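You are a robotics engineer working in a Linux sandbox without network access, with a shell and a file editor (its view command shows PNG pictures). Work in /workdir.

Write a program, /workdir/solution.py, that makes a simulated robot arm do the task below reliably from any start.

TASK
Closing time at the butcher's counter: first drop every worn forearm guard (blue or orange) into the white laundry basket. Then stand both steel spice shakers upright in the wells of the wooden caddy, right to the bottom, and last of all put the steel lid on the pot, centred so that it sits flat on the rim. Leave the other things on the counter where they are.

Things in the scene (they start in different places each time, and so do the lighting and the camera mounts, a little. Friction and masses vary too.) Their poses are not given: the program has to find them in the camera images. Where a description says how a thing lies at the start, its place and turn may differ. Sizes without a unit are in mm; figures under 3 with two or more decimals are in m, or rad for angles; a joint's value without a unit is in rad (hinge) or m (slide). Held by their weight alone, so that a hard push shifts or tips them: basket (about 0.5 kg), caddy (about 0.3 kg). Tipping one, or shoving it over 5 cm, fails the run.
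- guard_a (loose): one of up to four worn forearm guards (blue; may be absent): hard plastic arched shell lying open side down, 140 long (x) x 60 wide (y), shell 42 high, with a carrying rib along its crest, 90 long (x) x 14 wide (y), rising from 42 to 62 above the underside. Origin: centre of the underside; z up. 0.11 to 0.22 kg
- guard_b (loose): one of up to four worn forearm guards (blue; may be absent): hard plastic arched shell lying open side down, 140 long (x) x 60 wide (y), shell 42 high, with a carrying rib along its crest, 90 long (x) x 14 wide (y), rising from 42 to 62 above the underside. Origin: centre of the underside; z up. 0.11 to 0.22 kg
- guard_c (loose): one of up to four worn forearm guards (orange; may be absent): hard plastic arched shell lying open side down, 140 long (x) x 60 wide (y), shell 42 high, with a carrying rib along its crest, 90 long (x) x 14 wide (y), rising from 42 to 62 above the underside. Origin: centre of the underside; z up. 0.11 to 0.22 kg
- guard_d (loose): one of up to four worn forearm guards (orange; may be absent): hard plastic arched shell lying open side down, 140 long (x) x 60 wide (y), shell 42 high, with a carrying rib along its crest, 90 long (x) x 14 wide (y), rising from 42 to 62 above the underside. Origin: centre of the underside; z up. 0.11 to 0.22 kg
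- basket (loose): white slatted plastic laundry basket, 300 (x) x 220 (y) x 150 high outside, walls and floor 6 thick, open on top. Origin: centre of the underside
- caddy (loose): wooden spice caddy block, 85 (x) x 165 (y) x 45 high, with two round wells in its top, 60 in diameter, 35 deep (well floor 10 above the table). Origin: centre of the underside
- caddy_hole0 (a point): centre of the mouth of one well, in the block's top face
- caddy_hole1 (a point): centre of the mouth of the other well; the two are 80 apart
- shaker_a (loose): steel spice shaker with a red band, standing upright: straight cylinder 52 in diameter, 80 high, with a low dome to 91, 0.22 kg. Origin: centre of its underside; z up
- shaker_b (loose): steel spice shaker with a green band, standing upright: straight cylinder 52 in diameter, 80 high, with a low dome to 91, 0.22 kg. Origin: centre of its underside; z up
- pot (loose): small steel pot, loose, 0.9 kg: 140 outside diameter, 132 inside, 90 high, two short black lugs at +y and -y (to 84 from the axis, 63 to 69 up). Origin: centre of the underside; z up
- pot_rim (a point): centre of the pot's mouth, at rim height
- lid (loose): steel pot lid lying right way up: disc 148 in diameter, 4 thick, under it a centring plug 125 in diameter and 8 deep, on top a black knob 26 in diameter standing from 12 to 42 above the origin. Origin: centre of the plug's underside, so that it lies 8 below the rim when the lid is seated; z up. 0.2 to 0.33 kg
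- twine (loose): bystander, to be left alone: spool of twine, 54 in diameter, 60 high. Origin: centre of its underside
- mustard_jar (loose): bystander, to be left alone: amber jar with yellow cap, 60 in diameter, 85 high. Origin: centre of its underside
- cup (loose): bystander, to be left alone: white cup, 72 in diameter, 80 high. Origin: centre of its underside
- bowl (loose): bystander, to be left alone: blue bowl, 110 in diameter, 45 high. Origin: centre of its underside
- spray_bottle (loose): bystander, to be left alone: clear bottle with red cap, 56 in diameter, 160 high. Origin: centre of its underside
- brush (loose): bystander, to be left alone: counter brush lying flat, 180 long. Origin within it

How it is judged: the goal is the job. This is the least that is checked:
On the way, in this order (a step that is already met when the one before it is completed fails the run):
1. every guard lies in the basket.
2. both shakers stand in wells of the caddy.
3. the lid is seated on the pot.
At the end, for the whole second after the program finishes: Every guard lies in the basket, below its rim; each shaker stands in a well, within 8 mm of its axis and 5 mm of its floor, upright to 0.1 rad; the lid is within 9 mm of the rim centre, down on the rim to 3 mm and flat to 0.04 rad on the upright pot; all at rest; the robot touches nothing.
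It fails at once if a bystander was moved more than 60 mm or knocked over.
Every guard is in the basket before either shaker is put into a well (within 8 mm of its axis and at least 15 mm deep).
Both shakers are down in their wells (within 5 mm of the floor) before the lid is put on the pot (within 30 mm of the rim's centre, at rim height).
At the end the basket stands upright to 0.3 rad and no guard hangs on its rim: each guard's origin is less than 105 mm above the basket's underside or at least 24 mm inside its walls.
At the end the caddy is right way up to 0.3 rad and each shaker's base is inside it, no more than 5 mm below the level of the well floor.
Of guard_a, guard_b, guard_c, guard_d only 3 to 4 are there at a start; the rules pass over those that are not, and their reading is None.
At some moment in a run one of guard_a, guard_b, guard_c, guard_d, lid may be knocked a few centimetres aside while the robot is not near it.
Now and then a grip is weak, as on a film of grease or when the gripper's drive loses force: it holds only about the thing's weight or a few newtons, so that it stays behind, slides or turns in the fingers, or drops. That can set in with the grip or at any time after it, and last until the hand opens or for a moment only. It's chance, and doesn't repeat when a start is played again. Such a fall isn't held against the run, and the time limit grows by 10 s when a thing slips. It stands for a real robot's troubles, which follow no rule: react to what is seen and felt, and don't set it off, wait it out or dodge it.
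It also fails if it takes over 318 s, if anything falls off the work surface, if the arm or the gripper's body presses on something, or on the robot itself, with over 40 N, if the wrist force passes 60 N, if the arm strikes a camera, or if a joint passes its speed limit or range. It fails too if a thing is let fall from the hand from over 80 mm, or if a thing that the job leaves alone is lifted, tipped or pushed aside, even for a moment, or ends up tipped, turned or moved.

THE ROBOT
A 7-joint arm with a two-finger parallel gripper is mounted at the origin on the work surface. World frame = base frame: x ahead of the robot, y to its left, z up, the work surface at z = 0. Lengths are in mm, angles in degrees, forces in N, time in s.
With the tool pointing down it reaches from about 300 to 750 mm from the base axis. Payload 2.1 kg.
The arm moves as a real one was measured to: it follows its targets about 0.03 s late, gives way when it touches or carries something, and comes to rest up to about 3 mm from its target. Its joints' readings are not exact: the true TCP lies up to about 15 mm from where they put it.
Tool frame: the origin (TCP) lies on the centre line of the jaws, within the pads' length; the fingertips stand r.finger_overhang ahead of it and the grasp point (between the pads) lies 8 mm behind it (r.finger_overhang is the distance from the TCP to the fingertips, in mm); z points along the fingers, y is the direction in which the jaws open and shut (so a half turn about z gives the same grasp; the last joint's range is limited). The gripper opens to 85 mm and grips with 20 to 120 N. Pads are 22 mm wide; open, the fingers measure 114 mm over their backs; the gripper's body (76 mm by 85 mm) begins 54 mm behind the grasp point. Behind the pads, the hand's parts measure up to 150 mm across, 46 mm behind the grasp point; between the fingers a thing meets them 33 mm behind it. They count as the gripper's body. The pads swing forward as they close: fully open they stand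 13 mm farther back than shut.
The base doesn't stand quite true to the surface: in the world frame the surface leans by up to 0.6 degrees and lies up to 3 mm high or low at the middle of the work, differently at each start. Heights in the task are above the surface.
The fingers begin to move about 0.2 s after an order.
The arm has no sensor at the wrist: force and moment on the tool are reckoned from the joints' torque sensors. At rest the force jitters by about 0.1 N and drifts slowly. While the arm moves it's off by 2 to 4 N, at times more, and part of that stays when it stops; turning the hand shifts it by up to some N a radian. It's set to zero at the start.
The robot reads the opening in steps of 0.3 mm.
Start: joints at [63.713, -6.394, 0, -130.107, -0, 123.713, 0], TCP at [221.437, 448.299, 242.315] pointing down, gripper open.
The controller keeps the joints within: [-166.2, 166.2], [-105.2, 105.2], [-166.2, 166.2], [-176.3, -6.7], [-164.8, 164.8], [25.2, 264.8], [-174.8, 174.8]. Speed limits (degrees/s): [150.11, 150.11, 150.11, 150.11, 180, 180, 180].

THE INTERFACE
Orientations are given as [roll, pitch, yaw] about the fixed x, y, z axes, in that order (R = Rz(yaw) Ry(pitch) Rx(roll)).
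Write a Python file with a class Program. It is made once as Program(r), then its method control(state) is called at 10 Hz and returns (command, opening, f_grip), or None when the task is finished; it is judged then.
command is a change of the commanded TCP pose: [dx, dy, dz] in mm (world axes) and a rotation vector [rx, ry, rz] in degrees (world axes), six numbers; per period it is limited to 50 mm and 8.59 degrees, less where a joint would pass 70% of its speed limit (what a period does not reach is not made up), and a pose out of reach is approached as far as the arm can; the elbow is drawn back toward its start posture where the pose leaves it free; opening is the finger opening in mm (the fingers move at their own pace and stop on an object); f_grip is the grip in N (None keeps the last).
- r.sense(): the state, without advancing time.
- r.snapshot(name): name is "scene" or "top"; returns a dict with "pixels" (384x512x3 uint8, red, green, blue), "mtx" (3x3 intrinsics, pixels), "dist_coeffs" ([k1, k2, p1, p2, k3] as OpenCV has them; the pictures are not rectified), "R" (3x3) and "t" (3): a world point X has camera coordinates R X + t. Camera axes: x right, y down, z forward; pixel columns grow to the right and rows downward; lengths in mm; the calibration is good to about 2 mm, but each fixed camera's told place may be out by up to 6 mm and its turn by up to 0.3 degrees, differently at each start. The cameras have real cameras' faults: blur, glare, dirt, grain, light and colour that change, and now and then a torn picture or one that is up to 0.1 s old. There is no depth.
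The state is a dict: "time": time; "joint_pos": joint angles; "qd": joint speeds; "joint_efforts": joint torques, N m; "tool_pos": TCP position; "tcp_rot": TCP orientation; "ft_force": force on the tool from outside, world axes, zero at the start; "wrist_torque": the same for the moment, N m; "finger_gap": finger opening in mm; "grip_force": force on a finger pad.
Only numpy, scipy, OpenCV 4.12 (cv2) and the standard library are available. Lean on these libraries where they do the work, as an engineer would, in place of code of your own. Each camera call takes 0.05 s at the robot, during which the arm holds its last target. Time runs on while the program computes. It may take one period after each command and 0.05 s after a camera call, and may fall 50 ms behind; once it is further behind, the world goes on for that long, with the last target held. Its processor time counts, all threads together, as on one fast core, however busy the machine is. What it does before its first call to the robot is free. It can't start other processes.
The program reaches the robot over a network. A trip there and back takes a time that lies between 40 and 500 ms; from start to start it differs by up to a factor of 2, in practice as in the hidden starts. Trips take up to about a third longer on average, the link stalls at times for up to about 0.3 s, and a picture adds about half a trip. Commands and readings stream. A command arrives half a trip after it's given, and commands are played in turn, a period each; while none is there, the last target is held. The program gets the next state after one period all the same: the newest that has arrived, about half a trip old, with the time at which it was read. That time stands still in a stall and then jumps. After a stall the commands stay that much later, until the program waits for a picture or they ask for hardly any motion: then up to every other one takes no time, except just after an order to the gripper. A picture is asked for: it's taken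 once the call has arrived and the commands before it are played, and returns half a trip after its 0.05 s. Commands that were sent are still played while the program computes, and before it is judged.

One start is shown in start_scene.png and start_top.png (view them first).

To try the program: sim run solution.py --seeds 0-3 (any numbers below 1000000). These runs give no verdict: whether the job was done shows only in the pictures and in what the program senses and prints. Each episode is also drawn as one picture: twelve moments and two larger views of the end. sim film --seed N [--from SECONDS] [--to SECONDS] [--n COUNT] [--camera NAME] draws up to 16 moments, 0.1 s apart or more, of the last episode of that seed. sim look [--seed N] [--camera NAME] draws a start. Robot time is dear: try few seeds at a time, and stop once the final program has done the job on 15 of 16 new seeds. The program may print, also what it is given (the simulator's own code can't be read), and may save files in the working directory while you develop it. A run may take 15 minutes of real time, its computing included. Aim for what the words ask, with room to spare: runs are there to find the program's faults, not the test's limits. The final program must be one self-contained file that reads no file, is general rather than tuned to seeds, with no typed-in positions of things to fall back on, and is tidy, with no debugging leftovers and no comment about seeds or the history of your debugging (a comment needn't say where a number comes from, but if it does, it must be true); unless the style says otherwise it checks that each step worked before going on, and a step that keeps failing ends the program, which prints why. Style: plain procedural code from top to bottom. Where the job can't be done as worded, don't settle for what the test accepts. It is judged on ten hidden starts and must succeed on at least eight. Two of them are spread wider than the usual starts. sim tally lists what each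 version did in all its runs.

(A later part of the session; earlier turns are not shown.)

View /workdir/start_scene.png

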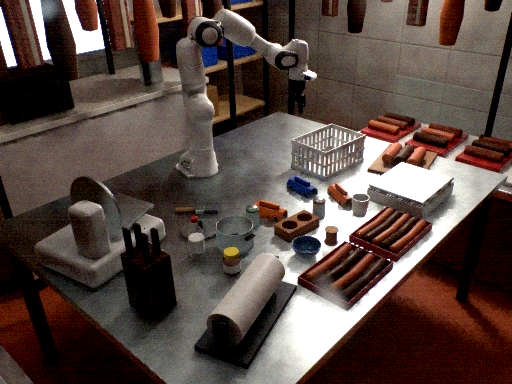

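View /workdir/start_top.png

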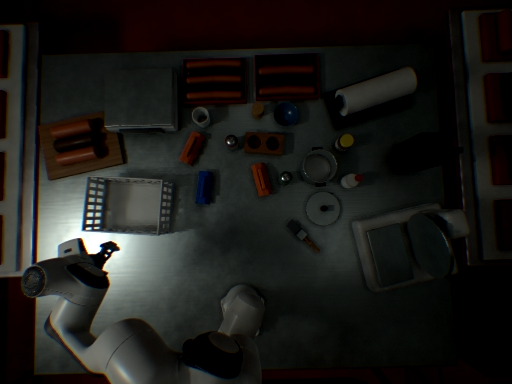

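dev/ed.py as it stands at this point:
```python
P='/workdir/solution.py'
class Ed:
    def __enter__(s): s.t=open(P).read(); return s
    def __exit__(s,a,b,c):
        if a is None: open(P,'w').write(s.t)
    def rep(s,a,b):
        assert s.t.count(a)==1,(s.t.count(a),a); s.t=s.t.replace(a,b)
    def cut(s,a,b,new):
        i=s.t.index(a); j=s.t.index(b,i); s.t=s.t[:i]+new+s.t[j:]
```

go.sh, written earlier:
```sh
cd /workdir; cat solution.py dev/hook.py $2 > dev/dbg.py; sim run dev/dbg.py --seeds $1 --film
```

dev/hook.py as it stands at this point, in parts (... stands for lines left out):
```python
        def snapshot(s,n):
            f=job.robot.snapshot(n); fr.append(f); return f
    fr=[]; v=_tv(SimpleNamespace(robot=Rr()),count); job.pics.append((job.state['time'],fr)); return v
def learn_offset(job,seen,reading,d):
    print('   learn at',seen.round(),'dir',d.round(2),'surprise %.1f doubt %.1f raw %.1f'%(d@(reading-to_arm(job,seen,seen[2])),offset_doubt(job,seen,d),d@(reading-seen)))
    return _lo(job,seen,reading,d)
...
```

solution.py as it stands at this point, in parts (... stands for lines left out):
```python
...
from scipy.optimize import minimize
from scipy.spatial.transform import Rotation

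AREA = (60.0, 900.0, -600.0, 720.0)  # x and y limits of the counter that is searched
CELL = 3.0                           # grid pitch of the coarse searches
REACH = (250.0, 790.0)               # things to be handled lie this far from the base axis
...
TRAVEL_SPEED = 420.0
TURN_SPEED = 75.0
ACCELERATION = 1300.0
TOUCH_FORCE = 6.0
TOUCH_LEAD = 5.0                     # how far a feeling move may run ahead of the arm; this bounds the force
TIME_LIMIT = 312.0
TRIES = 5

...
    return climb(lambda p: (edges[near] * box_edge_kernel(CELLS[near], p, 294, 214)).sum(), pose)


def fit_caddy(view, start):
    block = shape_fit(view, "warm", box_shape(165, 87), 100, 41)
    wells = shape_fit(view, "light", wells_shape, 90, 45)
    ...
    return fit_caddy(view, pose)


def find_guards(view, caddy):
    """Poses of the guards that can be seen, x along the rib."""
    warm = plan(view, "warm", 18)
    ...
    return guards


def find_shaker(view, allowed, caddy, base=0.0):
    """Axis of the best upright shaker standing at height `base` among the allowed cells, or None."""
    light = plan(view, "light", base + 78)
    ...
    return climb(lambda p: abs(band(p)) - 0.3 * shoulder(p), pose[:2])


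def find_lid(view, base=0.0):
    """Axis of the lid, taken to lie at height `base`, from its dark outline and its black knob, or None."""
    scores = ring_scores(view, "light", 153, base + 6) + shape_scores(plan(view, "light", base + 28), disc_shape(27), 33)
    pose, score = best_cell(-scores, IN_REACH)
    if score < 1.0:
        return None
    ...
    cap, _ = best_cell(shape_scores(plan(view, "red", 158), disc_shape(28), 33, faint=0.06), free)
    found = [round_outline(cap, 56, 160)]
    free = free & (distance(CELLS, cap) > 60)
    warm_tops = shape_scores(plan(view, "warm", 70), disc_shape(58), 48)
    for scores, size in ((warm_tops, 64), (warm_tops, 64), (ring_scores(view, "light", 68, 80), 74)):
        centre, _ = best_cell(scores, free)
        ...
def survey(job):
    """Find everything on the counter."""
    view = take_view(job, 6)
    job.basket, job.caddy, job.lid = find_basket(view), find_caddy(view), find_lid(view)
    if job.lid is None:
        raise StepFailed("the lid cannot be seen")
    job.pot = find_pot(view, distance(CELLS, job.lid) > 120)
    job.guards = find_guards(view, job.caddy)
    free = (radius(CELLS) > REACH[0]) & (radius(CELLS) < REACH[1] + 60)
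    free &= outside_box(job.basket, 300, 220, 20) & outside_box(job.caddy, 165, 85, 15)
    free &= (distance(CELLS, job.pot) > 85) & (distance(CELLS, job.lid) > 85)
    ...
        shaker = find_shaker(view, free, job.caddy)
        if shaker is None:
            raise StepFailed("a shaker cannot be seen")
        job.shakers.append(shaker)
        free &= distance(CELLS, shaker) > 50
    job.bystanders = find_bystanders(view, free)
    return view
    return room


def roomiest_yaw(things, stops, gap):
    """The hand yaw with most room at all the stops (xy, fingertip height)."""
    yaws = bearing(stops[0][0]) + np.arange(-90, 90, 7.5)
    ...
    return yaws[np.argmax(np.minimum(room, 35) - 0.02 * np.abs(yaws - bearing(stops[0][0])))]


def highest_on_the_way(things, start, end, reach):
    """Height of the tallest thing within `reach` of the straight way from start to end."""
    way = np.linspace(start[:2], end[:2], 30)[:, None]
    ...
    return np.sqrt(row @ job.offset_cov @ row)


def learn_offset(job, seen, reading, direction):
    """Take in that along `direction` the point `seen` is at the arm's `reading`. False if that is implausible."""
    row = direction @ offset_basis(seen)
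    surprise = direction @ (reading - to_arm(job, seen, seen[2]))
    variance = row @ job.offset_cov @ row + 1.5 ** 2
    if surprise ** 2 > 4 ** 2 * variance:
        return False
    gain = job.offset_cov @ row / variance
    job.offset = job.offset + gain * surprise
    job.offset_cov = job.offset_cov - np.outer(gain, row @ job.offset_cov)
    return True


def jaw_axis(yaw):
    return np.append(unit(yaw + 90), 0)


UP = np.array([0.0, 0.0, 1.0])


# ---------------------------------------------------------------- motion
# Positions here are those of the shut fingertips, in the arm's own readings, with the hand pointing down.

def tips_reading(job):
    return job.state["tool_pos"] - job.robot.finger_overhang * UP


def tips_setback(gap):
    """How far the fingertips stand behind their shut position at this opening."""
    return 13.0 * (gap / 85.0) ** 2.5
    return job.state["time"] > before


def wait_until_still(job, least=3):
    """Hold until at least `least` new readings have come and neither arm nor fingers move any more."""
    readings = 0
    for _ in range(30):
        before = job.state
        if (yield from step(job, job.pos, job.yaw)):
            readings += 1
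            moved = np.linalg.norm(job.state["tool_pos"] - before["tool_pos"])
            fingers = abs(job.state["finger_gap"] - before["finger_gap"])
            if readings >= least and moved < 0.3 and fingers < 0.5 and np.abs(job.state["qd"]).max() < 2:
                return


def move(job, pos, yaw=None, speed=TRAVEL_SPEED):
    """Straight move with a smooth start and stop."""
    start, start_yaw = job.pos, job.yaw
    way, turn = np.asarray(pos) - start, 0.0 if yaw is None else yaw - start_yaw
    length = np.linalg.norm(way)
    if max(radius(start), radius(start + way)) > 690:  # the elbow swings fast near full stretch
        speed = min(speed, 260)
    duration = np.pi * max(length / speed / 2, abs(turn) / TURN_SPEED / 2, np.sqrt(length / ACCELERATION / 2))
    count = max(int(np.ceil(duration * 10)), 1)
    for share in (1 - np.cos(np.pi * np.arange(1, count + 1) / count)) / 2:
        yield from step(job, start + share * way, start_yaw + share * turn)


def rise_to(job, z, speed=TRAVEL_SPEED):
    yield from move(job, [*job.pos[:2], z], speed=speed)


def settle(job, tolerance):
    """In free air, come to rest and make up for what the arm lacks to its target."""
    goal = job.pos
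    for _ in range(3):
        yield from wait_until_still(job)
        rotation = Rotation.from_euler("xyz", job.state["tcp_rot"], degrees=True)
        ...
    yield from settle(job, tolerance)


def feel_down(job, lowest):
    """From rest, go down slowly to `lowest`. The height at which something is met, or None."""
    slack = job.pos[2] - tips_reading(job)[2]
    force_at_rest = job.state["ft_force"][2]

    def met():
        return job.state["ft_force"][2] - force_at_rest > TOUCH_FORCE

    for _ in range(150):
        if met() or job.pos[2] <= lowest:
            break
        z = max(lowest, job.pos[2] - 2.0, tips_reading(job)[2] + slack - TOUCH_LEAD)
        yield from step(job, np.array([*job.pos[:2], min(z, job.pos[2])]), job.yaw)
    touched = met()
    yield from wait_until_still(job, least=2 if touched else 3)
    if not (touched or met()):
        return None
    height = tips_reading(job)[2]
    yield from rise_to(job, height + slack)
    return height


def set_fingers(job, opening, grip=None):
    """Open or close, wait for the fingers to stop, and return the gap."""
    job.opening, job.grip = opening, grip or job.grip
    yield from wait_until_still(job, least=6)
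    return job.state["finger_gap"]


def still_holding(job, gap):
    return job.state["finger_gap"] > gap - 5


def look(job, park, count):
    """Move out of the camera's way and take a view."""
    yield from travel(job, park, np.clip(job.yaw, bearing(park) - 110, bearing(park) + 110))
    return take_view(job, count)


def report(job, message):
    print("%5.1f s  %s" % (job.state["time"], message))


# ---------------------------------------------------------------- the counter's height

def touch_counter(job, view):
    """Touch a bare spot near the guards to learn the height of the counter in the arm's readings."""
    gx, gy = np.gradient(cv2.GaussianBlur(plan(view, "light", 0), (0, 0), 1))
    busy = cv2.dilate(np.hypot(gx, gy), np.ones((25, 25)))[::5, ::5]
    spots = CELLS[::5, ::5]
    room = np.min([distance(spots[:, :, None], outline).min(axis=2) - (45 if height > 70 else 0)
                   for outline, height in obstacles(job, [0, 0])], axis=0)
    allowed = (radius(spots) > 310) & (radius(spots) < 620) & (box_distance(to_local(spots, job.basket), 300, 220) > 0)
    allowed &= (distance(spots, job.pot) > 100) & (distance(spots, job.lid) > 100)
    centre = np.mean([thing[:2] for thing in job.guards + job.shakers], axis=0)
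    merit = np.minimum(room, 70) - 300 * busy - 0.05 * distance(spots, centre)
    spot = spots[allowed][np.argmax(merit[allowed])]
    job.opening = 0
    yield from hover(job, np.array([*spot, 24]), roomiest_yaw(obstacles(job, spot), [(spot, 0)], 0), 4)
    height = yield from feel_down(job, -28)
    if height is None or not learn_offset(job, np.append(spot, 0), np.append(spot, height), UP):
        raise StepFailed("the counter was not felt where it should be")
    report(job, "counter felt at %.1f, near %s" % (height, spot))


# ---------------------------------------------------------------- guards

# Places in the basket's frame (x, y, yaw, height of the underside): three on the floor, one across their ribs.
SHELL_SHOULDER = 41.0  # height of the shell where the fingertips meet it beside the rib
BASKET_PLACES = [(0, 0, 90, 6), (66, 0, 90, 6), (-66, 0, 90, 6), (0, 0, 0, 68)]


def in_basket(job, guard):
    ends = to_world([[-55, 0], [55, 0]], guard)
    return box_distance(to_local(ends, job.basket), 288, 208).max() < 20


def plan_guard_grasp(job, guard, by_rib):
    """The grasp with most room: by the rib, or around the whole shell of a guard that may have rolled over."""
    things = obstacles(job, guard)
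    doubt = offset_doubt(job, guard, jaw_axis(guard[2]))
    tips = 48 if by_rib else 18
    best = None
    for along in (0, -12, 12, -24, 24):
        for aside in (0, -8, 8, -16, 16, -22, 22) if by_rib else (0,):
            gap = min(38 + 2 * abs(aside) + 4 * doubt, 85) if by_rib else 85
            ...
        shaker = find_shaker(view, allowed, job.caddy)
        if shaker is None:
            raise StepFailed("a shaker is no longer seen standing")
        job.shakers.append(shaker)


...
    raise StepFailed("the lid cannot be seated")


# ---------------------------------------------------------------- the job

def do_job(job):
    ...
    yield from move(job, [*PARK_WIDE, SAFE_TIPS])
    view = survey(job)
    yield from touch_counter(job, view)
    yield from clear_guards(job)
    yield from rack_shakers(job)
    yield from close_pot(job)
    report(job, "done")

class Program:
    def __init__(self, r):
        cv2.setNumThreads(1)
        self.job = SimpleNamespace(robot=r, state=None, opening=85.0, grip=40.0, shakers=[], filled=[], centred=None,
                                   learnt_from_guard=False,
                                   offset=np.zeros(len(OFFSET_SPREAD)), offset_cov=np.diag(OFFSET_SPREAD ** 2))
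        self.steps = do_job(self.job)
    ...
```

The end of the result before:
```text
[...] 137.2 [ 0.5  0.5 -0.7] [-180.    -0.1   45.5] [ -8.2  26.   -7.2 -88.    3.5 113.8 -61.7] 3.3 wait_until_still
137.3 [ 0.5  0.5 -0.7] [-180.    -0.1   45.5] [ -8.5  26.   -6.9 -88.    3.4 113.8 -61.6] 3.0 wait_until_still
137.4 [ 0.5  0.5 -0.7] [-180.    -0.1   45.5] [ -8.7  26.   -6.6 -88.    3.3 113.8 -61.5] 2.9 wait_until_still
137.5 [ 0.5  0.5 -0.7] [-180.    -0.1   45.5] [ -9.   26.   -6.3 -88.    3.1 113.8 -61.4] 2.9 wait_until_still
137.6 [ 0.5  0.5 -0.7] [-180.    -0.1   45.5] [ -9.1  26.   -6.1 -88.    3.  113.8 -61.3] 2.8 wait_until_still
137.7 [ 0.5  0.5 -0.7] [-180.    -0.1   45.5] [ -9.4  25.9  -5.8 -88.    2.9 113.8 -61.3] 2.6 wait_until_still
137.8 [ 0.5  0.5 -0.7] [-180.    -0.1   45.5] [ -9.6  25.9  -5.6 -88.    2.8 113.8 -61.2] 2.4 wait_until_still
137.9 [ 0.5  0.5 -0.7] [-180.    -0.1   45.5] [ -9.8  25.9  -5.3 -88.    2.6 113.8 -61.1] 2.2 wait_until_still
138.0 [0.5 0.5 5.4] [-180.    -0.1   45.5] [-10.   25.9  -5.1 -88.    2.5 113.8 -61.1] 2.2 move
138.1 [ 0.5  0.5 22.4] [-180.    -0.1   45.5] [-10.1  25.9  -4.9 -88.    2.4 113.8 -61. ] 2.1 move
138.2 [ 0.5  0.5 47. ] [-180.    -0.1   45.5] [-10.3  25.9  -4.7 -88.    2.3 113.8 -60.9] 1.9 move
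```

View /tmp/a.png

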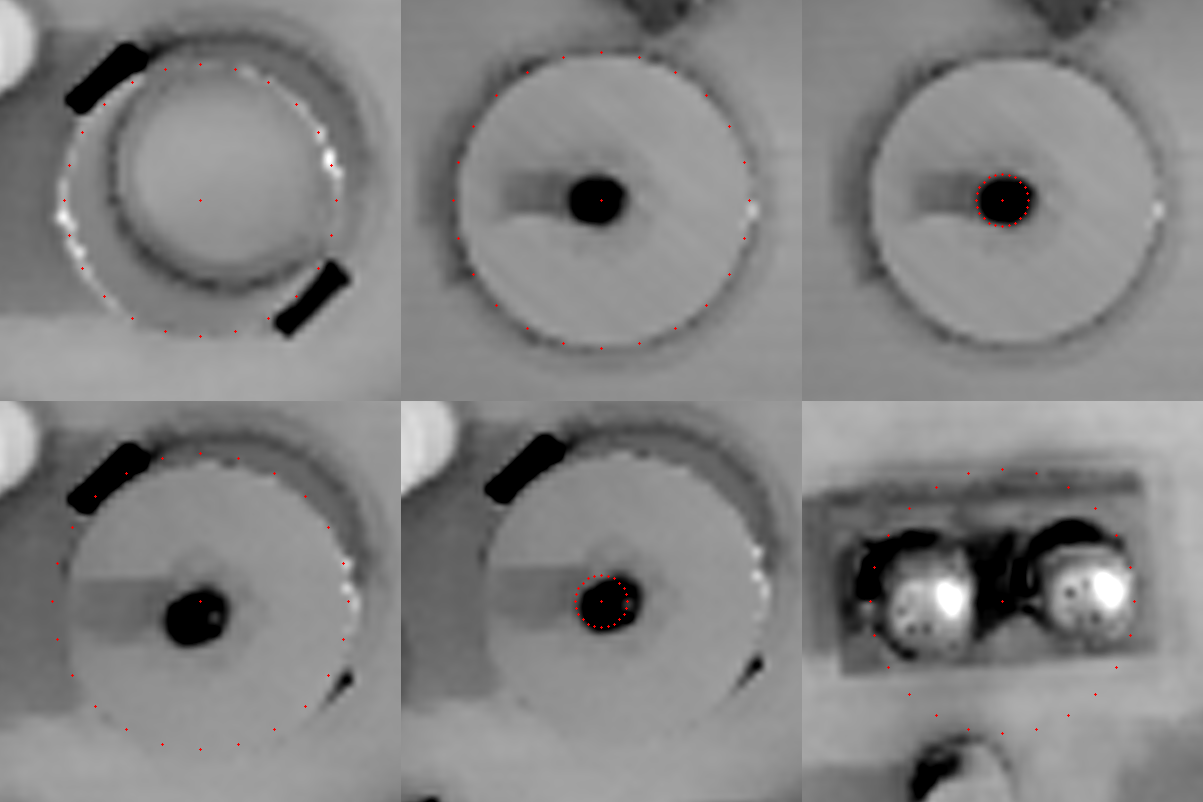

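```bash
cd /workdir/dev; python3 - <<'E'
from ed import Ed
with Ed() as e:
    e.rep("TOUCH_LEAD = 5.0                     # how far a feeling move may run ahead of the arm; this bounds the force\n","")
    e.rep("TOUCH_FORCE = 6.0","TOUCH_FORCE = 7.0")
    e.rep("AREA = (60.0, 900.0, -600.0, 720.0)","AREA = (60.0, 870.0, -630.0, 690.0)")
    e.cut("def wait_until_still","def settle",'''def wait_until_still(job, least=3):
    """Hold until at least `least` new readings have come and neither hand nor fingers move any more."""
    readings = 0
    for _ in range(30):
        before = job.state
        if (yield from step(job, job.pos, job.yaw)):
            readings += 1
            moved = np.linalg.norm(job.state["tool_pos"] - before["tool_pos"])
            turned = abs(nearest_half_turn(job.state["tcp_rot"][2] - before["tcp_rot"][2], 0))
            fingers = abs(job.state["finger_gap"] - before["finger_gap"])
            if readings >= least and moved < 0.4 and turned < 0.2 and fingers < 0.5:
                return


def move(job, pos, yaw=None, speed=TRAVEL_SPEED, unless=None):
    """Straight move with a smooth start and stop, broken off once `unless(job)` holds."""
    start, start_yaw = job.pos, job.yaw
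    way, turn = np.asarray(pos) - start, 0.0 if yaw is None else yaw - start_yaw
    length = np.linalg.norm(way)
    if max(radius(start), radius(start + way)) > 690:  # the elbow swings fast near full stretch
        speed = min(speed, 300)
    duration = np.pi * max(length / speed / 2, abs(turn) / TURN_SPEED / 2, np.sqrt(length / ACCELERATION / 2))
    count = max(int(np.ceil(duration * 10)), 1)
    for share in (1 - np.cos(np.pi * np.arange(1, count + 1) / count)) / 2:
        if unless and unless(job):
            return
        yield from step(job, start + share * way, start_yaw + share * turn)


def move_to_height(job, z, speed=TRAVEL_SPEED, unless=None):
    yield from move(job, [*job.pos[:2], z], speed=speed, unless=unless)


''')
    e.cut("def feel_down","def look(",'''def feel_down(job, lowest):
    """From rest, go down slowly to `lowest`. The height at which something is met, or None.

    The command never runs more than `lead` ahead of the readings, which bounds the force however late
    they come. The arm is softer the farther it reaches, so the lead may grow with the reach.
    """
    start, slack = tips_reading(job), job.pos[2] - tips_reading(job)[2]
    lead = np.interp(radius(start), [300, 650], [5.0, 10.0])
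    force_at_rest = job.state["ft_force"][2]
    heights, met = [], False
    while not met:
        now = tips_reading(job)
        z = min(job.pos[2], max(lowest, job.pos[2] - lead / 3.5, now[2] + slack - lead))
        xy = job.pos[:2] + np.clip(0.15 * (start[:2] - now[:2]), -0.2, 0.2) * (z < job.pos[2])
        if (yield from step(job, np.array([*xy, z]), job.yaw)):
            heights.append(tips_reading(job)[2])
        stopped = len(heights) > 7 and heights[-5] - heights[-1] < 0.5
        behind = tips_reading(job)[2] + slack - job.pos[2]
        met = job.state["ft_force"][2] - force_at_rest > TOUCH_FORCE or stopped and behind > 3.5
        if not met and job.pos[2] <= lowest and (behind < 1 or stopped):
            return None
    yield from wait_until_still(job, least=2)
    height = tips_reading(job)[2]
    yield from move_to_height(job, height + slack)
    return height


def set_fingers(job, opening):
    """Wait for the fingers to reach an opening or to stop on something, and return the gap."""
    job.opening = opening
    for _ in range(20):
        yield from step(job, job.pos, job.yaw)
        if abs(job.state["finger_gap"] - opening) < 1.5 or opening == 0 and job.state["grip_force"] > 0.6 * job.grip:
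            break
    yield from wait_until_still(job, least=1)
    return job.state["finger_gap"]


def close_fingers(job, force):
    """Close and return the gap. A grip that is felt to be weak is opened and taken again."""
    opening, job.grip = job.opening, force
    gap = yield from set_fingers(job, 0)
    if gap > 5 and grip_is_weak(job):
        report(job, "the grip feels weak: gripping again")
        yield from set_fingers(job, opening)
        gap = yield from set_fingers(job, 0)
    return gap


def grip_is_weak(job):
    return job.state["grip_force"] < 0.3 * job.grip


def still_holding(job, gap):
    return job.state["finger_gap"] > gap - 5


def set_down(job, z, opening):
    """Lower the held thing straight down to about the hand height z, and let go."""
    if job.pos[2] > z + 70:
        yield from move_to_height(job, z + 70, speed=150)
    yield from wait_until_still(job, least=2)
    yield from feel_down(job, z - 3)
    yield from set_fingers(job, opening)


def lift(job, z, speed, opening):
    """Raise the gripped thing to the hand height z. False if the grip gave way; then the hand is empty."""
    start, gap = job.pos[2], job.state["finger_gap"]
    yield from move_to_height(job, z, speed, unless=grip_is_weak)
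    yield from wait_until_still(job)
    if not still_holding(job, gap):
        report(job, "it slipped out of the fingers")
        return False
    if grip_is_weak(job):
        report(job, "the grip is giving way: setting it down")
        yield from set_down(job, start, opening)
        return False
    if job.pos[2] < z - 1:
        yield from move_to_height(job, z, speed)
    return True


''')
    e.cut("def learn_offset","def jaw_axis",'''def learn_offset(job, seen, reading, direction):
    """Take in that along `direction` the point `seen` is at the arm's `reading`. False if that is implausible."""
    row = direction @ offset_basis(seen)
    surprise = direction @ (reading - to_arm(job, seen, seen[2]))
    variance = row @ job.offset_cov @ row + 1.2 ** 2
    if surprise ** 2 > 4 ** 2 * variance:
        return False
    gain = job.offset_cov @ row / variance
    job.offset = job.offset + gain * surprise
    job.offset_cov = job.offset_cov - np.outer(gain, row @ job.offset_cov)
    return True


def learn_height(job, xy, height, reading):
    """Take in that a surface of known height at xy was felt at the arm's height `reading`."""
    return learn_offset(job, np.append(xy[:2], height), reading * UP, UP)


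def learn_centred(job, seen, release):
    """Take in that a thing let go at the hand pose `release` (x, y, yaw) stands on the jaws' centre line."""
    along = unit(release[2]) @ (to_arm(job, seen)[:2] - release[:2])
    return abs(along) < 30 and learn_offset(job, np.append(seen[:2], 0), np.append(release[:2], 0), jaw_axis(release[2]))


''')
    e.rep("learn_offset(job, np.append(spot, 0), np.append(spot, height), UP)","learn_height(job, spot, 0, height)")
    e.rep('"counter felt at %.1f, near %s" % (height, spot)','"the counter is felt at %.1f" % height')
    e.rep("def tips_setback",'''def hand_pose(job):
    return np.append(job.state["tool_pos"][:2], job.yaw)


def tips_setback''')
    e.cut("def find_guards","def find_shaker",'''def find_guards(view, allowed, least_score=0.66):
    """Poses of the guards among the allowed cells, x along the rib, best match first."""
    warm = plan(view, "warm", 18)
    yaws = np.arange(0, 180, 12.0)
    fit = shape_fit(view, "warm", box_shape(140, 62), 90, 18)
    bowl_fit = shape_fit(view, "warm", disc_shape(110), 75, 40)
    found = []
    for sign in (1, -1):  # orange, blue
        coloured = np.maximum(sign * warm, -0.03)
        scores = np.array([shape_scores(coloured, box_shape(140, 62), 100, a) for a in yaws])
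        left = allowed & IN_REACH
        for _ in range(4):
            pose, score = best_cell(scores, left, yaws)
            if score < least_score:
                break
            pose = climb(lambda p: sign * fit(p), pose)
            centre = climb(lambda p: sign * bowl_fit(p), pose[:2])
            if sign * bowl_fit(centre) > sign * fit(pose):
                left &= distance(CELLS, centre) > 75
            else:
                left &= outside_box(pose, 140, 60, 20)
                found.append((score, pose))
    return [pose for _, pose in sorted(found, key=lambda f: -f[0])]


''')
    e.rep("find_guards(view, job.caddy)\n","find_guards(view, outside_box(job.caddy, 165, 85, 15))\n")
    e.rep('''warm_tops = shape_scores(plan(view, "warm", 70), disc_shape(58), 48)''','''warm_tops = shape_scores(np.maximum(plan(view, "warm", 70), 0), disc_shape(58, 10), 45)''')
    e.cut("# Places in the basket's","# ---------------------------------------------------------------- the job",'''FLOOR_PLACES = (0, 66, -66)  # along the basket, for guards lying across it; a fourth goes crosswise on their ribs
SHELL_SHOULDER = 41.0        # height of the shell where the fingertips meet it beside the rib


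def in_basket(job, guard):
    ends = to_world([[-55, 0], [55, 0]], guard)
    return box_distance(to_local(ends, job.basket), 288, 208).max() < 20


def plan_guard_grasp(job, guard, by_rib):
    """The grasp with most room: by the rib, or around the whole shell of a guard that may have rolled over."""
    things = obstacles(job, guard)
    doubt = offset_doubt(job, guard, jaw_axis(guard[2]))
    tips = 47 if by_rib else 18
    grasps = []
    for along in (0, -12, 12, -24, 24):
        for aside in (0, -8, 8, -16, 16, -22, 22) if by_rib else (0,):
            gap = min(36 + 2 * abs(aside) + 4 * doubt, 85) if by_rib else 85
            pose = np.array([*to_world([along, aside], guard), nearest_half_turn(guard[2], bearing(guard))])
            room = hand_clearance(things, pose, tips, gap)
            merit = min(room, 8 + 2 * doubt) - 0.2 * abs(along) - 0.4 * abs(aside)
            grasps.append(SimpleNamespace(guard=guard, by_rib=by_rib, pose=pose, tips=tips, gap=gap, doubt=doubt,
                                          room=room, merit=merit))
    return max(grasps, key=lambda grasp: grasp.merit)


def choose_guard_grasp(job, misses):
    """The roomiest grasp of all. Where a guard lies on after a miss, rib and shell are tried in turn."""
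    grasps = []
    for guard in job.guards:
        grasp = plan_guard_grasp(job, guard, True)
        if sum(distance(guard, miss) < 18 for miss in misses) % 2:
            around_shell = plan_guard_grasp(job, guard, False)
            grasp = around_shell if around_shell.room > -3 else grasp
        grasps.append(grasp)
    return max(grasps, key=lambda grasp: grasp.room)


def close_on_rib(job, grasp):
    """Close, a little higher or lower if the first height was wrong. True if the rib is between the fingers."""
    gap = yield from close_fingers(job, 50)
    if not 10 < gap < 19:
        yield from set_fingers(job, grasp.gap)
        if gap > 10:
            yield from move_to_height(job, job.pos[2] + 7)
        else:
            yield from feel_down(job, job.pos[2] - 7)
        gap = yield from close_fingers(job, 50)
    if 10 < gap < 19 and offset_doubt(job, grasp.pose, UP) > 2.5:
        yield from set_fingers(job, 21)
        shell = yield from feel_down(job, job.pos[2] - 22)
        if shell is None:
            return False
        learn_height(job, grasp.pose, SHELL_SHOULDER, shell)
        yield from move_to_height(job, job.pos[2] + 4)
        gap = yield from close_fingers(job, 50)
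    return 10 < gap < 19


def grip_guard(job, grasp, wary):
    """Close on a guard; if `wary`, it may lie higher than on the counter. True if it is between the fingers."""
    job.opening = grasp.gap
    target = to_arm(job, grasp.pose, grasp.tips)
    yield from hover(job, target + ((115 if wary else 72) - grasp.tips) * UP, grasp.pose[2])
    met = yield from feel_down(job, target[2])
    if met is not None:
        if grasp.by_rib and met > target[2] + 6:
            report(job, "the hand is blocked above the guard")
            return False
        yield from move_to_height(job, job.pos[2] + 3 + tips_setback(grasp.gap))
    if grasp.by_rib:
        held = yield from close_on_rib(job, grasp)
    else:
        held = 10 < (yield from close_fingers(job, 50)) < 75
    if not held:
        report(job, "no guard between the fingers")
        yield from set_fingers(job, grasp.gap)
    return held


def lower_into_basket(job, grasp, place, clear_above):
    """Carry the lifted guard to a place (x, yaw) in the basket and set it down, feeling the way from the height
    `clear_above`. The hand's pose at letting go, or None if the guard was lost on the way."""
    gap = job.state["finger_gap"]
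    spot = to_world([place[0] * (1 if grasp.by_rib else 0.8), 0], job.basket)
    yaw = nearest_half_turn(job.basket[2] + place[1], np.clip(job.yaw, bearing(spot) - 45, bearing(spot) + 45))
    off_centre = unit(job.yaw) @ (grasp.pose[:2] - grasp.guard[:2])
    floor = to_arm(job, spot + off_centre * unit(yaw), 6 + grasp.held_at)
    yield from travel(job, floor, yaw)
    yield from settle(job, 4)
    if still_holding(job, gap):
        yield from move_to_height(job, floor[2] + clear_above, speed=200)
        yield from settle(job, 2.5)
    if still_holding(job, gap):
        yield from feel_down(job, floor[2] - 12)
    if not still_holding(job, gap):
        report(job, "the guard slipped out of the fingers on the way")
        return None
    report(job, "a guard is set down %.0f above the basket's floor" % (tips_reading(job)[2] - floor[2]))
    yield from set_fingers(job, gap + (22 if grasp.by_rib else 12))
    return hand_pose(job)


def new_colour(view, first_view, points, z):
    """How much orange or blue has come to these points since the start."""
    now, before = (sample(v, v["warm"], points, z) for v in (view, first_view))
    return np.minimum(np.abs(now), np.abs(now - before))


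def find_stray_guard(job, view, first_view):
    """A dropped guard that lies too oddly for the usual search: look only where colour is new."""
    allowed = cv2.blur(new_colour(view, first_view, CELLS, 18), (9, 9)) > 0.05
    for guard in job.guards:
        allowed &= outside_box(guard, 140, 60, 10)
    return [guard for guard in find_guards(view, allowed, 0.45) if not in_basket(job, guard)][:1]


def uncovered_places(job, view, first_view, places):
    """Those of the places on the basket's floor that no guard has fallen on."""
    colour = {x: new_colour(view, first_view, to_world(grid(x - 18, x + 18, -60, 60, 3), job.basket), 35).mean()
              for x in FLOOR_PLACES}
    return [x for x in places if colour[x] < 0.35 * max(colour.values())]


def clear_guards(job, first_view):
    """Put guards into the basket until none is left outside it."""
    left = len(job.guards)
    if left not in (3, 4):
        raise StepFailed("%d guards are seen, not three or four" % left)
    places, misses, failures, dropped, fell_in, calibrated = list(FLOOR_PLACES), [], 0, False, False, False
    while job.guards:
        if failures >= TRIES:
            raise StepFailed("a guard keeps getting away")
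        grasp = choose_guard_grasp(job, misses)
        release, lost_on_the_way = None, False
        if not (yield from grip_guard(job, grasp, dropped)):
            misses.append(grasp.guard)
            failures += 1
        elif not calibrated and grasp.by_rib:
            yield from set_fingers(job, grasp.gap)
            release, calibrated = hand_pose(job), True
        else:
            grasp.held_at = tips_reading(job)[2] - to_arm(job, grasp.pose)[2]
            if (yield from lift(job, SAFE_TIPS, 300, grasp.gap)):
                first = len(places) == 3 and not fell_in
                place = (places[0], 90) if places else (0, 0)
                release = yield from lower_into_basket(job, grasp, place, 110 if fell_in else 25 if first else 80)
                lost_on_the_way = release is None
            if release is None:
                failures, dropped = failures + 1, True
            else:
                left, places, failures = left - 1, places[1:], 0
                release = release if first and grasp.by_rib else None  # only a guard on its own is seen well enough

        view = yield from look(job, PARK_WIDE, 3)
        seen = find_guards(view, outside_box(job.caddy, 165, 85, 15))
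        for guard in seen if release is not None else []:
            if distance(guard, release) < 40 and abs(nearest_half_turn(guard[2] - release[2], 0)) < 5:
                learn_centred(job, guard, release)
        job.guards = [guard for guard in seen if not in_basket(job, guard)]
        if len(job.guards) < left:
            job.guards += find_stray_guard(job, view, first_view)
        if len(job.guards) < left:
            if not lost_on_the_way:
                raise StepFailed("a guard is no longer seen")
            report(job, "it fell into the basket")
            places, fell_in = uncovered_places(job, view, first_view, places), True
        left = len(job.guards)
    report(job, "all guards are in the basket")


# ---------------------------------------------------------------- fitting round things into round openings

def aim_for(job, thing, goal):
    """Where the hand must be for the round thing it has just gripped, seen at `thing`, to be over `goal`.

    Across the jaws the thing is on the hand's centre line; along the pads it sits wherever it was gripped.
    The height is that of the hand with the thing standing on the counter there.
    """
    across = jaw_axis(job.yaw)
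    off_centre = tips_reading(job) - to_arm(job, thing, thing[2])
    return to_arm(job, goal) + off_centre - across * (across @ off_centre)


def carry(job, xy, z, opening):
    """Lift the gripped thing to the hand height z and bring it above xy. False if it is no longer held."""
    gap = job.state["finger_gap"]
    if not (yield from lift(job, z, 180, opening)):
        return False
    yield from move(job, [*xy[:2], z], speed=220)
    yield from wait_until_still(job)
    if not still_holding(job, gap):
        report(job, "it slipped out of the fingers on the way")
    return still_holding(job, gap)


def feel_for_opening(job, aim, top, depth, enough, pitch):
    """Lower the held thing at points about `aim` until it sinks at least `enough` below the hand height `top`."""
    gap = job.state["finger_gap"]
    shifts = [pitch * size * unit(first + turn) for size, first in ((1, 0), (np.sqrt(3), 30), (2, 0))
              for turn in (0, 180, 120, 300, 240, 60)]
    for count, shift in enumerate([np.zeros(2)] + shifts):
        yield from move(job, [*(aim[:2] + shift), job.pos[2]], speed=80)
        yield from settle(job, 1.0)
        yield from feel_down(job, top - depth - 10)
        if not still_holding(job, gap):
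            report(job, "it slipped out of the fingers over the opening")
            return False
        sunk = top - tips_reading(job)[2]
        if sunk > enough:
            report(job, "it sinks %.1f of %d at try %d" % (sunk, depth, count + 1))
            return True
        yield from move_to_height(job, top + max(-sunk, 0) + 6)
    report(job, "it does not go in")
    return False


def put_back(job, origin, z, opening):
    """Return the held thing at the hand height z to where it was picked up."""
    yield from move_to_height(job, z, speed=150)
    yield from move(job, [*origin[:2], z], speed=150)
    yield from set_down(job, origin[2], opening)


# ---------------------------------------------------------------- shakers
# A shaker or lid is kept as (x, y, height of its underside).

SHAKER_TIPS = 52.0  # fingertip height above the underside of a gripped shaker


def grip_shaker(job, shaker, yaw, opening):
    """Close on a shaker. True if it is between the fingers."""
    base = to_arm(job, shaker, shaker[2])
    job.opening = opening
    yield from hover(job, base + 92 * UP, yaw, 1.5)
    if (yield from feel_down(job, base[2] + SHAKER_TIPS - tips_setback(52))) is not None:
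        report(job, "the hand is blocked above the shaker")
        return False
    if 47 < (yield from close_fingers(job, 70)) < 57:
        return True
    report(job, "no shaker between the fingers")
    yield from set_fingers(job, opening)
    return False


def well_is_filled(job, view, well):
    """Steel rather than wood shows where a shaker standing in this well has its dome."""
    wood = np.median(sample(view, view["warm"], to_world(grid(-72, 72, -34, 34, 68)[[0, -1]], job.caddy), 45))
    return np.median(sample(view, view["warm"], stencil(12) + well_centre(job, well), 95)) < 0.5 * wood


def refit_caddy(job, view):
    """Follow the caddy, which is light enough to have been nudged, by its outline and its empty wells."""
    def empty_wells(p):
        pattern, weight = wells_shape(p)
        return pattern, weight * np.all([p[..., 0] * well < 0 for well in job.filled], axis=0)
    job.caddy = fit_caddy(view, job.caddy, empty_wells)


def insert_shaker(job, shaker, well):
    """Carry the gripped shaker to a well and stand it in. True if it was felt to go in."""
    origin, gap, goal = tips_reading(job), job.state["finger_gap"], well_centre(job, well)
    aim = aim_for(job, shaker, goal)
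    height = aim[2] + max(highest_on_the_way(obstacles(job, shaker), shaker, goal, 48), 45, shaker[2]) + 18
    if not (yield from carry(job, aim, height, 72)):
        return False
    yield from move_to_height(job, aim[2] + 45 + 18, speed=100)
    if (yield from feel_for_opening(job, aim, aim[2] + 45, 35, 22, 5.0)):
        yield from set_fingers(job, 68)
        return True
    if still_holding(job, gap):
        yield from put_back(job, origin, height, 72)
    return False


def locate_shaker(job, view):
    """Find the shaker that was last handled; on the caddy, feel how high it stands."""
    allowed = IN_REACH.copy()
    for other in job.shakers + [well_centre(job, well) for well in job.filled]:
        allowed &= distance(CELLS, other) > 40
    xy = find_shaker(view, allowed, job.caddy)
    if xy is None:
        raise StepFailed("a shaker is no longer seen standing")
    if box_distance(to_local(xy, job.caddy), 165, 85) > 15:
        return np.append(xy, 0)
    job.opening = 0
    above = to_arm(job, find_shaker(view, distance(CELLS, xy) < 25, job.caddy, 30), 150)
    yield from hover(job, above, bearing(xy))
    dome = yield from feel_down(job, above[2] - 60)
    base = 10.0 if dome is None else max(dome - to_arm(job, xy, 91)[2], 10.0)
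    return np.append(find_shaker(view, distance(CELLS, xy) < 25, job.caddy, base), base)


def rack_shakers(job):
    """Stand both shakers in the wells."""
    failures = 0
    while job.shakers:
        if failures >= TRIES:
            raise StepFailed("a shaker cannot be brought into its well")
        wells = [well for well in (-40, 40) if well not in job.filled]
        way = {(i, well): distance(shaker, well_centre(job, well)) for i, shaker in enumerate(job.shakers) for well in wells}
        index, well = min(way, key=lambda k: 1.01 * way[k] + way.get((1 - k[0], -k[1]), 0))
        shaker, goal = job.shakers.pop(index), well_centre(job, well)
        stops = [(shaker, shaker[2] + SHAKER_TIPS), (goal, 10 + SHAKER_TIPS)]
        yaw = roomiest_yaw(job, obstacles(job, shaker), stops, 80)
        unsure = max(offset_doubt(job, xy, jaw_axis(yaw)) for xy in (shaker, goal)) > 2.2
        release, went_in = None, False
        if not (yield from grip_shaker(job, shaker, yaw, 85 if unsure else 76)):
            failures += 1
        elif unsure and not job.just_centred:
            yield from set_fingers(job, 72)
            release = hand_pose(job)
        else:
            went_in = yield from insert_shaker(job, shaker, well)
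            release, failures = (hand_pose(job), 0) if went_in else (None, failures + 1)
        job.just_centred = release is not None and not went_in

        view = yield from look(job, PARK_NEAR, 4)
        if went_in and well_is_filled(job, view, well):
            shaker = find_shaker(view, distance(CELLS, goal) < 12, job.caddy, 10)
        else:
            shaker, went_in = (yield from locate_shaker(job, view)), False
            near_well = [well for well in wells if distance(shaker, well_centre(job, well)) < 8]
            if near_well and shaker[2] < 15:
                well, went_in = near_well[0], True
        if release is not None and shaker is not None:
            learn_centred(job, shaker, release)
        if went_in:
            job.filled.append(well)
            report(job, "a shaker stands in its well")
        else:
            job.shakers.append(shaker)
        if job.shakers and max(shaker[2] for shaker in job.shakers) == 0:
            refit_caddy(job, view)
    return view


# ---------------------------------------------------------------- lid

LID_OPENING = 56.0


def grip_knob(job, yaw):
    """Feel for the lid's disc around the knob and close just above it. True if the knob is between the fingers."""
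    base = to_arm(job, job.lid, job.lid[2])
    job.opening = LID_OPENING
    yield from hover(job, base + 50 * UP, yaw, 1.5)
    met = yield from feel_down(job, base[2] - 10)
    if met is None or met > base[2] + 24:
        report(job, "the lid's disc is not felt around the knob")
        return False
    if job.lid[2] == 0:
        learn_height(job, job.lid, 12, met + tips_setback(LID_OPENING))
    yield from move_to_height(job, job.pos[2] + tips_setback(LID_OPENING) + 2)
    if 21 < (yield from close_fingers(job, 80)) < 30:
        return True
    report(job, "no knob between the fingers")
    yield from set_fingers(job, LID_OPENING)
    return False


def seat_lid(job):
    """Carry the gripped lid to the pot and put it on. True if its plug was felt to sink in."""
    origin, gap, things = tips_reading(job), job.state["finger_gap"], obstacles(job, job.lid)
    aim = aim_for(job, job.lid, job.pot)

    # Held well off centre, the plug stands on the rim: that gives the height it must sink from.
    tall = np.vstack([outline for outline, height in things if height > 90])
    aside = max((24 * unit(a) for a in range(0, 360, 30)), key=lambda v: distance(tall, job.pot + v).min())
    height = aim[2] + max(highest_on_the_way(things, job.lid, job.pot + aside, 86), 90) + 18
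    if not (yield from carry(job, aim[:2] + aside, height, LID_OPENING)):
        return False
    if height > aim[2] + 90 + 20:
        yield from move_to_height(job, aim[2] + 90 + 20, speed=100)
        yield from wait_until_still(job)
    top = yield from feel_down(job, aim[2] + 90 - 18)
    if top is not None and still_holding(job, gap):
        yield from move_to_height(job, top + 6)
        if (yield from feel_for_opening(job, aim, top, 8, 6, 4.5)):
            yield from set_fingers(job, LID_OPENING)
            return True
    if still_holding(job, gap):
        yield from put_back(job, origin, height, LID_OPENING)
    return False


def locate_lid(job, view):
    """Find the lid on the pot or on the counter, and the pot too if it is open."""
    on_top = find_lid(view, distance(CELLS, job.pot) < 70, 84)
    if on_top is not None:
        return np.append(on_top, 84)
    on_counter = find_lid(view, IN_REACH)
    if on_counter is None:
        raise StepFailed("the lid is no longer seen")
    job.pot = find_pot(view, distance(CELLS, job.pot) < 40)
    return np.append(on_counter, 0)


def close_pot(job, view):
    """Seat the lid on the pot."""
    job.lid, centred = locate_lid(job, view), False
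    for _ in range(TRIES + 1):
        yaw = roomiest_yaw(job, obstacles(job, job.lid), [(job.lid, job.lid[2] + 14), (job.pot, 96)], LID_OPENING)
        before, release, sank = job.lid, None, False
        if (yield from grip_knob(job, yaw)):
            if not centred and offset_doubt(job, job.pot, jaw_axis(yaw)) > 3:
                yield from set_fingers(job, LID_OPENING)
                release, centred = hand_pose(job), True
            else:
                sank = yield from seat_lid(job)
        view = yield from look(job, PARK_NEAR, 4)
        job.lid = locate_lid(job, view)
        if sank and job.lid[2] > 0 and distance(job.lid, job.pot) < 7:
            report(job, "the lid is seated, seen %.1f from the pot's centre" % distance(job.lid, job.pot))
            return
        if release is not None and abs(unit(yaw) @ (job.lid - before)[:2]) < 6:
            learn_centred(job, job.lid, release)
    raise StepFailed("the lid cannot be seated")


''')
    e.rep("yield from clear_guards(job)\n    yield from rack_shakers(job)\n    yield from close_pot(job)","yield from clear_guards(job, view)\n    view = yield from rack_shakers(job)\n    yield from close_pot(job, view)")
    e.rep("centred=None,\n                                   learnt_from_guard=False,","just_centred=False,")
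    e.rep("def fit_caddy(view, start):","def fit_caddy(view, start, wells_shape=wells_shape):")
    e.rep("def find_lid(view, base=0.0)","def find_lid(view, allowed, base=0.0)")
    e.rep("best_cell(-scores, IN_REACH)","best_cell(-scores, allowed)")
    e.rep("find_caddy(view), find_lid(view)","find_caddy(view), find_lid(view, IN_REACH)")
    e.rep("job.shakers.append(shaker)\n        free &=","job.shakers.append(np.append(shaker, 0))\n        free &=")
    e.cut("def roomiest_yaw","def highest_on",'''def roomiest_yaw(job, things, stops, gap):
    """A hand yaw with ample room at all the stops (xy, fingertip height); of those, the one best calibrated."""
    ahead = bearing(stops[0][0])

    def merit(yaw):
        room = min(hand_clearance(things, np.array([*xy[:2], yaw]), tips, gap) for xy, tips in stops)
        return min(room, 28) - 2 * offset_doubt(job, stops[-1][0], jaw_axis(yaw)) - 0.01 * abs(yaw - ahead)
    return max(ahead + np.arange(-90, 90, 7.5), key=merit)


''')
    e.rep("roomiest_yaw(obstacles(job, spot)","roomiest_yaw(job, obstacles(job, spot)")
    e.t=e.t.replace("rise_to(","move_to_height(")
E
cat >> hook.py <<'E'
_fo=feel_for_opening
def feel_for_opening(job,aim,top,*a):
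    r=yield from _fo(job,aim,top,*a); print('   opening: hand-aim',(tips_reading(job)-aim).round(1)); return r
_ll=locate_lid
def locate_lid(job,view):
    r=_ll(job,view); print('   lid',r.round(1),'lid-pot',(r[:2]-job.pot).round(1)); return r
_rc=refit_caddy
def refit_caddy(job,view):
    c=job.caddy; _rc(job,view); print('   caddy shift',(job.caddy-c).round(1))
E
cd ..; time bash dev/go.sh 0-3
```

```text
seed 0: ran (163.43 s, 5.86 s of it while the program computed)
  peaks (forces smoothed over 0.04 s; joint_speed as a share of its limit): {'wrist_N': 21.23, 'joint_speed': 0.56}
  printed:
    /workdir/dev/data/run_22664926.pkl
       learn at [435.   0.   0.] dir [0. 0. 1.] surprise 7.9 doubt 8.1 raw 7.9
     10.1 s  the counter is felt at 7.9
       learn at [535. 327.  41.] dir [0. 0. 1.] surprise 5.5 doubt 3.7 raw 13.0
       learn at [536. 327.   0.] dir [0.67 0.75 0.  ] surprise 0.8 doubt 7.5 raw 0.8
     37.3 s  a guard is set down -0 above the basket's floor
       learn at [285. 336.   0.] dir [0.06 1.   0.  ] surprise -2.9 doubt 4.3 raw -2.2
     57.3 s  a guard is set down -0 above the basket's floor
     77.6 s  a guard is set down -0 above the basket's floor
     80.1 s  all guards are in the basket
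       learn at [ 639. -113.    0.] dir [0.17 0.99 0.  ] surprise 2.7 doubt 4.7 raw 1.3
       caddy shift [ 0.1 -0.1  0.1]
    106.5 s  it sinks 35.3 of 35 at try 1
       opening: hand-aim [ 0.4 -0.3  9.7]
       learn at [712. -20.   0.] dir [0.17 0.98 0.  ] surprise 1.4 doubt 1.4 raw 2.5
    110.8 s  a shaker stands in its well
       caddy shift [-1.  -0.1 -1.5]
       learn at [581.  11.   0.] dir [0.92 0.4  0.  ] surprise 1.5 doubt 2.5 raw 4.0
       caddy shift [0. 0. 0.]
    134.7 s  it sinks 35.1 of 35 at try 1
       opening: hand-aim [0.1 0.2 9.9]
       learn at [704.  62.   0.] dir [0.92 0.4  0.  ] surprise -0.4 doubt 1.2 raw 3.3
    138.5 s  a shaker stands in its well
       lid [ 670.9 -266.1    0. ] lid-pot [239.4 -21.7]
       learn at [ 671. -266.   12.] dir [0. 0. 1.] surprise 1.1 doubt 4.4 raw 10.1
    157.6 s  it sinks 7.8 of 8 at try 1
       opening: hand-aim [ 0.5 -0.2 82. ]
       lid [ 432.6 -244.8   84. ] lid-pot [ 1.1 -0.3]
    161.0 s  the lid is seated, seen 1.2 from the pot's centre
    161.0 s  done
seed 1: ran (158.98 s, 5.99 s of it while the program computed)
  peaks (forces smoothed over 0.04 s; joint_speed as a share of its limit): {'wrist_N': 17.48, 'joint_speed': 0.58}
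  printed:
    /workdir/dev/data/run_22664884.pkl
       learn at [420.  30.   0.] dir [0. 0. 1.] surprise 5.0 doubt 8.1 raw 5.0
      9.9 s  the counter is felt at 5.0
       learn at [618. 112.  41.] dir [0. 0. 1.] surprise 2.0 doubt 3.2 raw 6.6
       learn at [616. 120.   0.] dir [-0.45  0.89  0.  ] surprise -8.5 doubt 6.9 raw -8.5
     36.0 s  a guard is set down 1 above the basket's floor
       learn at [341. 383.   0.] dir [0.17 0.99 0.  ] surprise 3.5 doubt 6.3 raw -1.7
     55.3 s  a guard is set down 1 above the basket's floor
     74.7 s  a guard is set down 1 above the basket's floor
     77.1 s  all guards are in the basket
       learn at [653.   1.   0.] dir [-0.26  0.97  0.  ] surprise -0.1 doubt 1.7 raw -7.9
       caddy shift [-0.1  0.  -0. ]
    102.0 s  it sinks 35.1 of 35 at try 1
       opening: hand-aim [0.8 0.2 9.9]
       learn at [ 655. -117.    0.] dir [-0.26  0.97  0.  ] surprise -1.7 doubt 1.4 raw -9.7
    105.5 s  a shaker stands in its well
       caddy shift [-1.1  0.4  2.4]
       learn at [566. -40.   0.] dir [1.   0.06 0.  ] surprise 3.9 doubt 4.3 raw 9.5
       caddy shift [0. 0. 0.]
    131.6 s  it sinks 34.9 of 35 at try 1
       opening: hand-aim [ 0.3  0.2 10.1]
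       learn at [ 644. -196.    0.] dir [0.98 0.19 0.  ] surprise 0.7 doubt 1.7 raw 8.9
    135.3 s  a shaker stands in its well
       lid [ 509.4 -382.     0. ] lid-pot [ 185.3 -104.8]
       learn at [ 509. -382.   12.] dir [0. 0. 1.] surprise 1.8 doubt 3.9 raw 7.5
    153.3 s  it sinks 7.7 of 8 at try 1
       opening: hand-aim [-0.2 -0.  82.7]
       lid [ 325.  -278.3   84. ] lid-pot [ 0.9 -1.1]
    156.8 s  the lid is seated, seen 1.4 from the pot's centre
    156.8 s  done
seed 2: ran (163.47 s, 5.92 s of it while the program computed)
  peaks (forces smoothed over 0.04 s; joint_speed as a share of its limit): {'wrist_N': 22.98, 'joint_speed': 0.51}
  printed:
    /workdir/dev/data/run_22665119.pkl
       learn at [420. -15.   0.] dir [0. 0. 1.] surprise 4.4 doubt 8.1 raw 4.4
     10.9 s  the counter is felt at 4.4
       learn at [ 428. -115.    0.] dir [-0.29  0.96  0.  ] surprise -1.5 doubt 6.9 raw -1.5
     37.0 s  a guard is set down 4 above the basket's floor
       learn at [367. 371.   0.] dir [0.04 1.   0.  ] surprise 4.4 doubt 5.7 raw 3.4
       learn at [613. 358.  41.] dir [0. 0. 1.] surprise 7.8 doubt 4.9 raw 11.7
     58.6 s  a guard is set down 1 above the basket's floor
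     77.0 s  a guard is set down 0 above the basket's floor
     79.5 s  all guards are in the basket
       learn at [566.  -3.   0.] dir [-0.79  0.61  0.  ] surprise 0.1 doubt 3.5 raw -2.7
       caddy shift [ 0.1  0.1 -0. ]
    104.6 s  it sinks 35.3 of 35 at try 1
       opening: hand-aim [0.5 0.1 9.7]
       learn at [685.  47.   0.] dir [-0.79  0.61  0.  ] surprise -0.3 doubt 1.5 raw -3.0
    108.5 s  a shaker stands in its well
       caddy shift [-4.6 -0.9  8.2]
       learn at [ 577. -115.    0.] dir [ 1.   -0.07  0.  ] surprise -0.9 doubt 2.7 raw 2.8
       caddy shift [ 0.6 -0.  -0.9]
    135.0 s  it sinks 35.4 of 35 at try 1
       opening: hand-aim [ 0.1 -0.5  9.6]
       learn at [691. -34.   0.] dir [ 1.   -0.07  0.  ] surprise -1.3 doubt 1.1 raw 2.0
    139.2 s  a shaker stands in its well
       lid [ 381.2 -339.1    0. ] lid-pot [-244.9  -87.2]
       learn at [ 381. -339.   12.] dir [0. 0. 1.] surprise 0.3 doubt 3.0 raw 3.6
    157.5 s  it sinks 8.4 of 8 at try 1
       opening: hand-aim [ 1.5  0.  81.9]
       lid [ 625.8 -254.9   84. ] lid-pot [-0.3 -2.9]
    161.2 s  the lid is seated, seen 3.0 from the pot's centre
    161.2 s  done
seed 3: ran (168.66 s, 5.78 s of it while the program computed)
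  peaks (forces smoothed over 0.04 s; joint_speed as a share of its limit): {'wrist_N': 21.47, 'joint_speed': 0.64}
  printed:
    /workdir/dev/data/run_22664765.pkl
       learn at [405.  90.   0.] dir [0. 0. 1.] surprise 2.2 doubt 8.1 raw 2.2
     10.4 s  the counter is felt at 2.2
       learn at [ 417. -114.    0.] dir [0.97 0.25 0.  ] surprise 6.9 doubt 7.2 raw 6.9
     36.7 s  a guard is set down 2 above the basket's floor
       learn at [372. 358.   0.] dir [0.16 0.99 0.  ] surprise 7.2 doubt 6.5 raw 10.7
       learn at [633. 316.  41.] dir [0. 0. 1.] surprise 7.9 doubt 4.5 raw 9.9
     59.2 s  a guard is set down -1 above the basket's floor
     79.0 s  a guard is set down 25 above the basket's floor
     81.5 s  all guards are in the basket
       learn at [ 663. -170.    0.] dir [-0.8  0.6  0. ] surprise -1.8 doubt 4.5 raw -2.4
       caddy shift [-0.   0.1  0. ]
    111.2 s  it sinks 35.5 of 35 at try 1
       opening: hand-aim [ 0.3 -0.4  9.5]
       learn at [669. -49.   0.] dir [-0.71  0.7   0.  ] surprise -0.6 doubt 1.6 raw -1.4
    114.6 s  a shaker stands in its well
       caddy shift [-0.2  0.1 -1. ]
    131.2 s  it sinks 35.3 of 35 at try 1
       opening: hand-aim [ 0.8 -0.   9.7]
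       learn at [666.  30.   0.] dir [-0.92  0.4   0.  ] surprise 0.7 doubt 1.3 raw -3.2
    134.3 s  a shaker stands in its well
       lid [ 361.9 -229.9    0. ] lid-pot [-239.8   91.3]
       learn at [ 362. -230.   12.] dir [0. 0. 1.] surprise 0.8 doubt 2.7 raw 1.7
    162.3 s  it sinks 8.0 of 8 at try 6
       opening: hand-aim [-1.7 -4.1 82.3]
       lid [ 601.6 -324.3   84. ] lid-pot [-0.2 -3.1]
    166.2 s  the lid is seated, seen 3.1 from the pot's centre
    166.2 s  done
seed 0 drawn, picture: /workdir/pics/film_71_0.png
seed 1 drawn, picture: /workdir/pics/film_71_1.png
seed 2 drawn, picture: /workdir/pics/film_71_2.png
seed 3 drawn, picture: /workdir/pics/film_71_3.png
4 run

real	2m30.098s
user	0m0.027s
sys	0m0.015s
```

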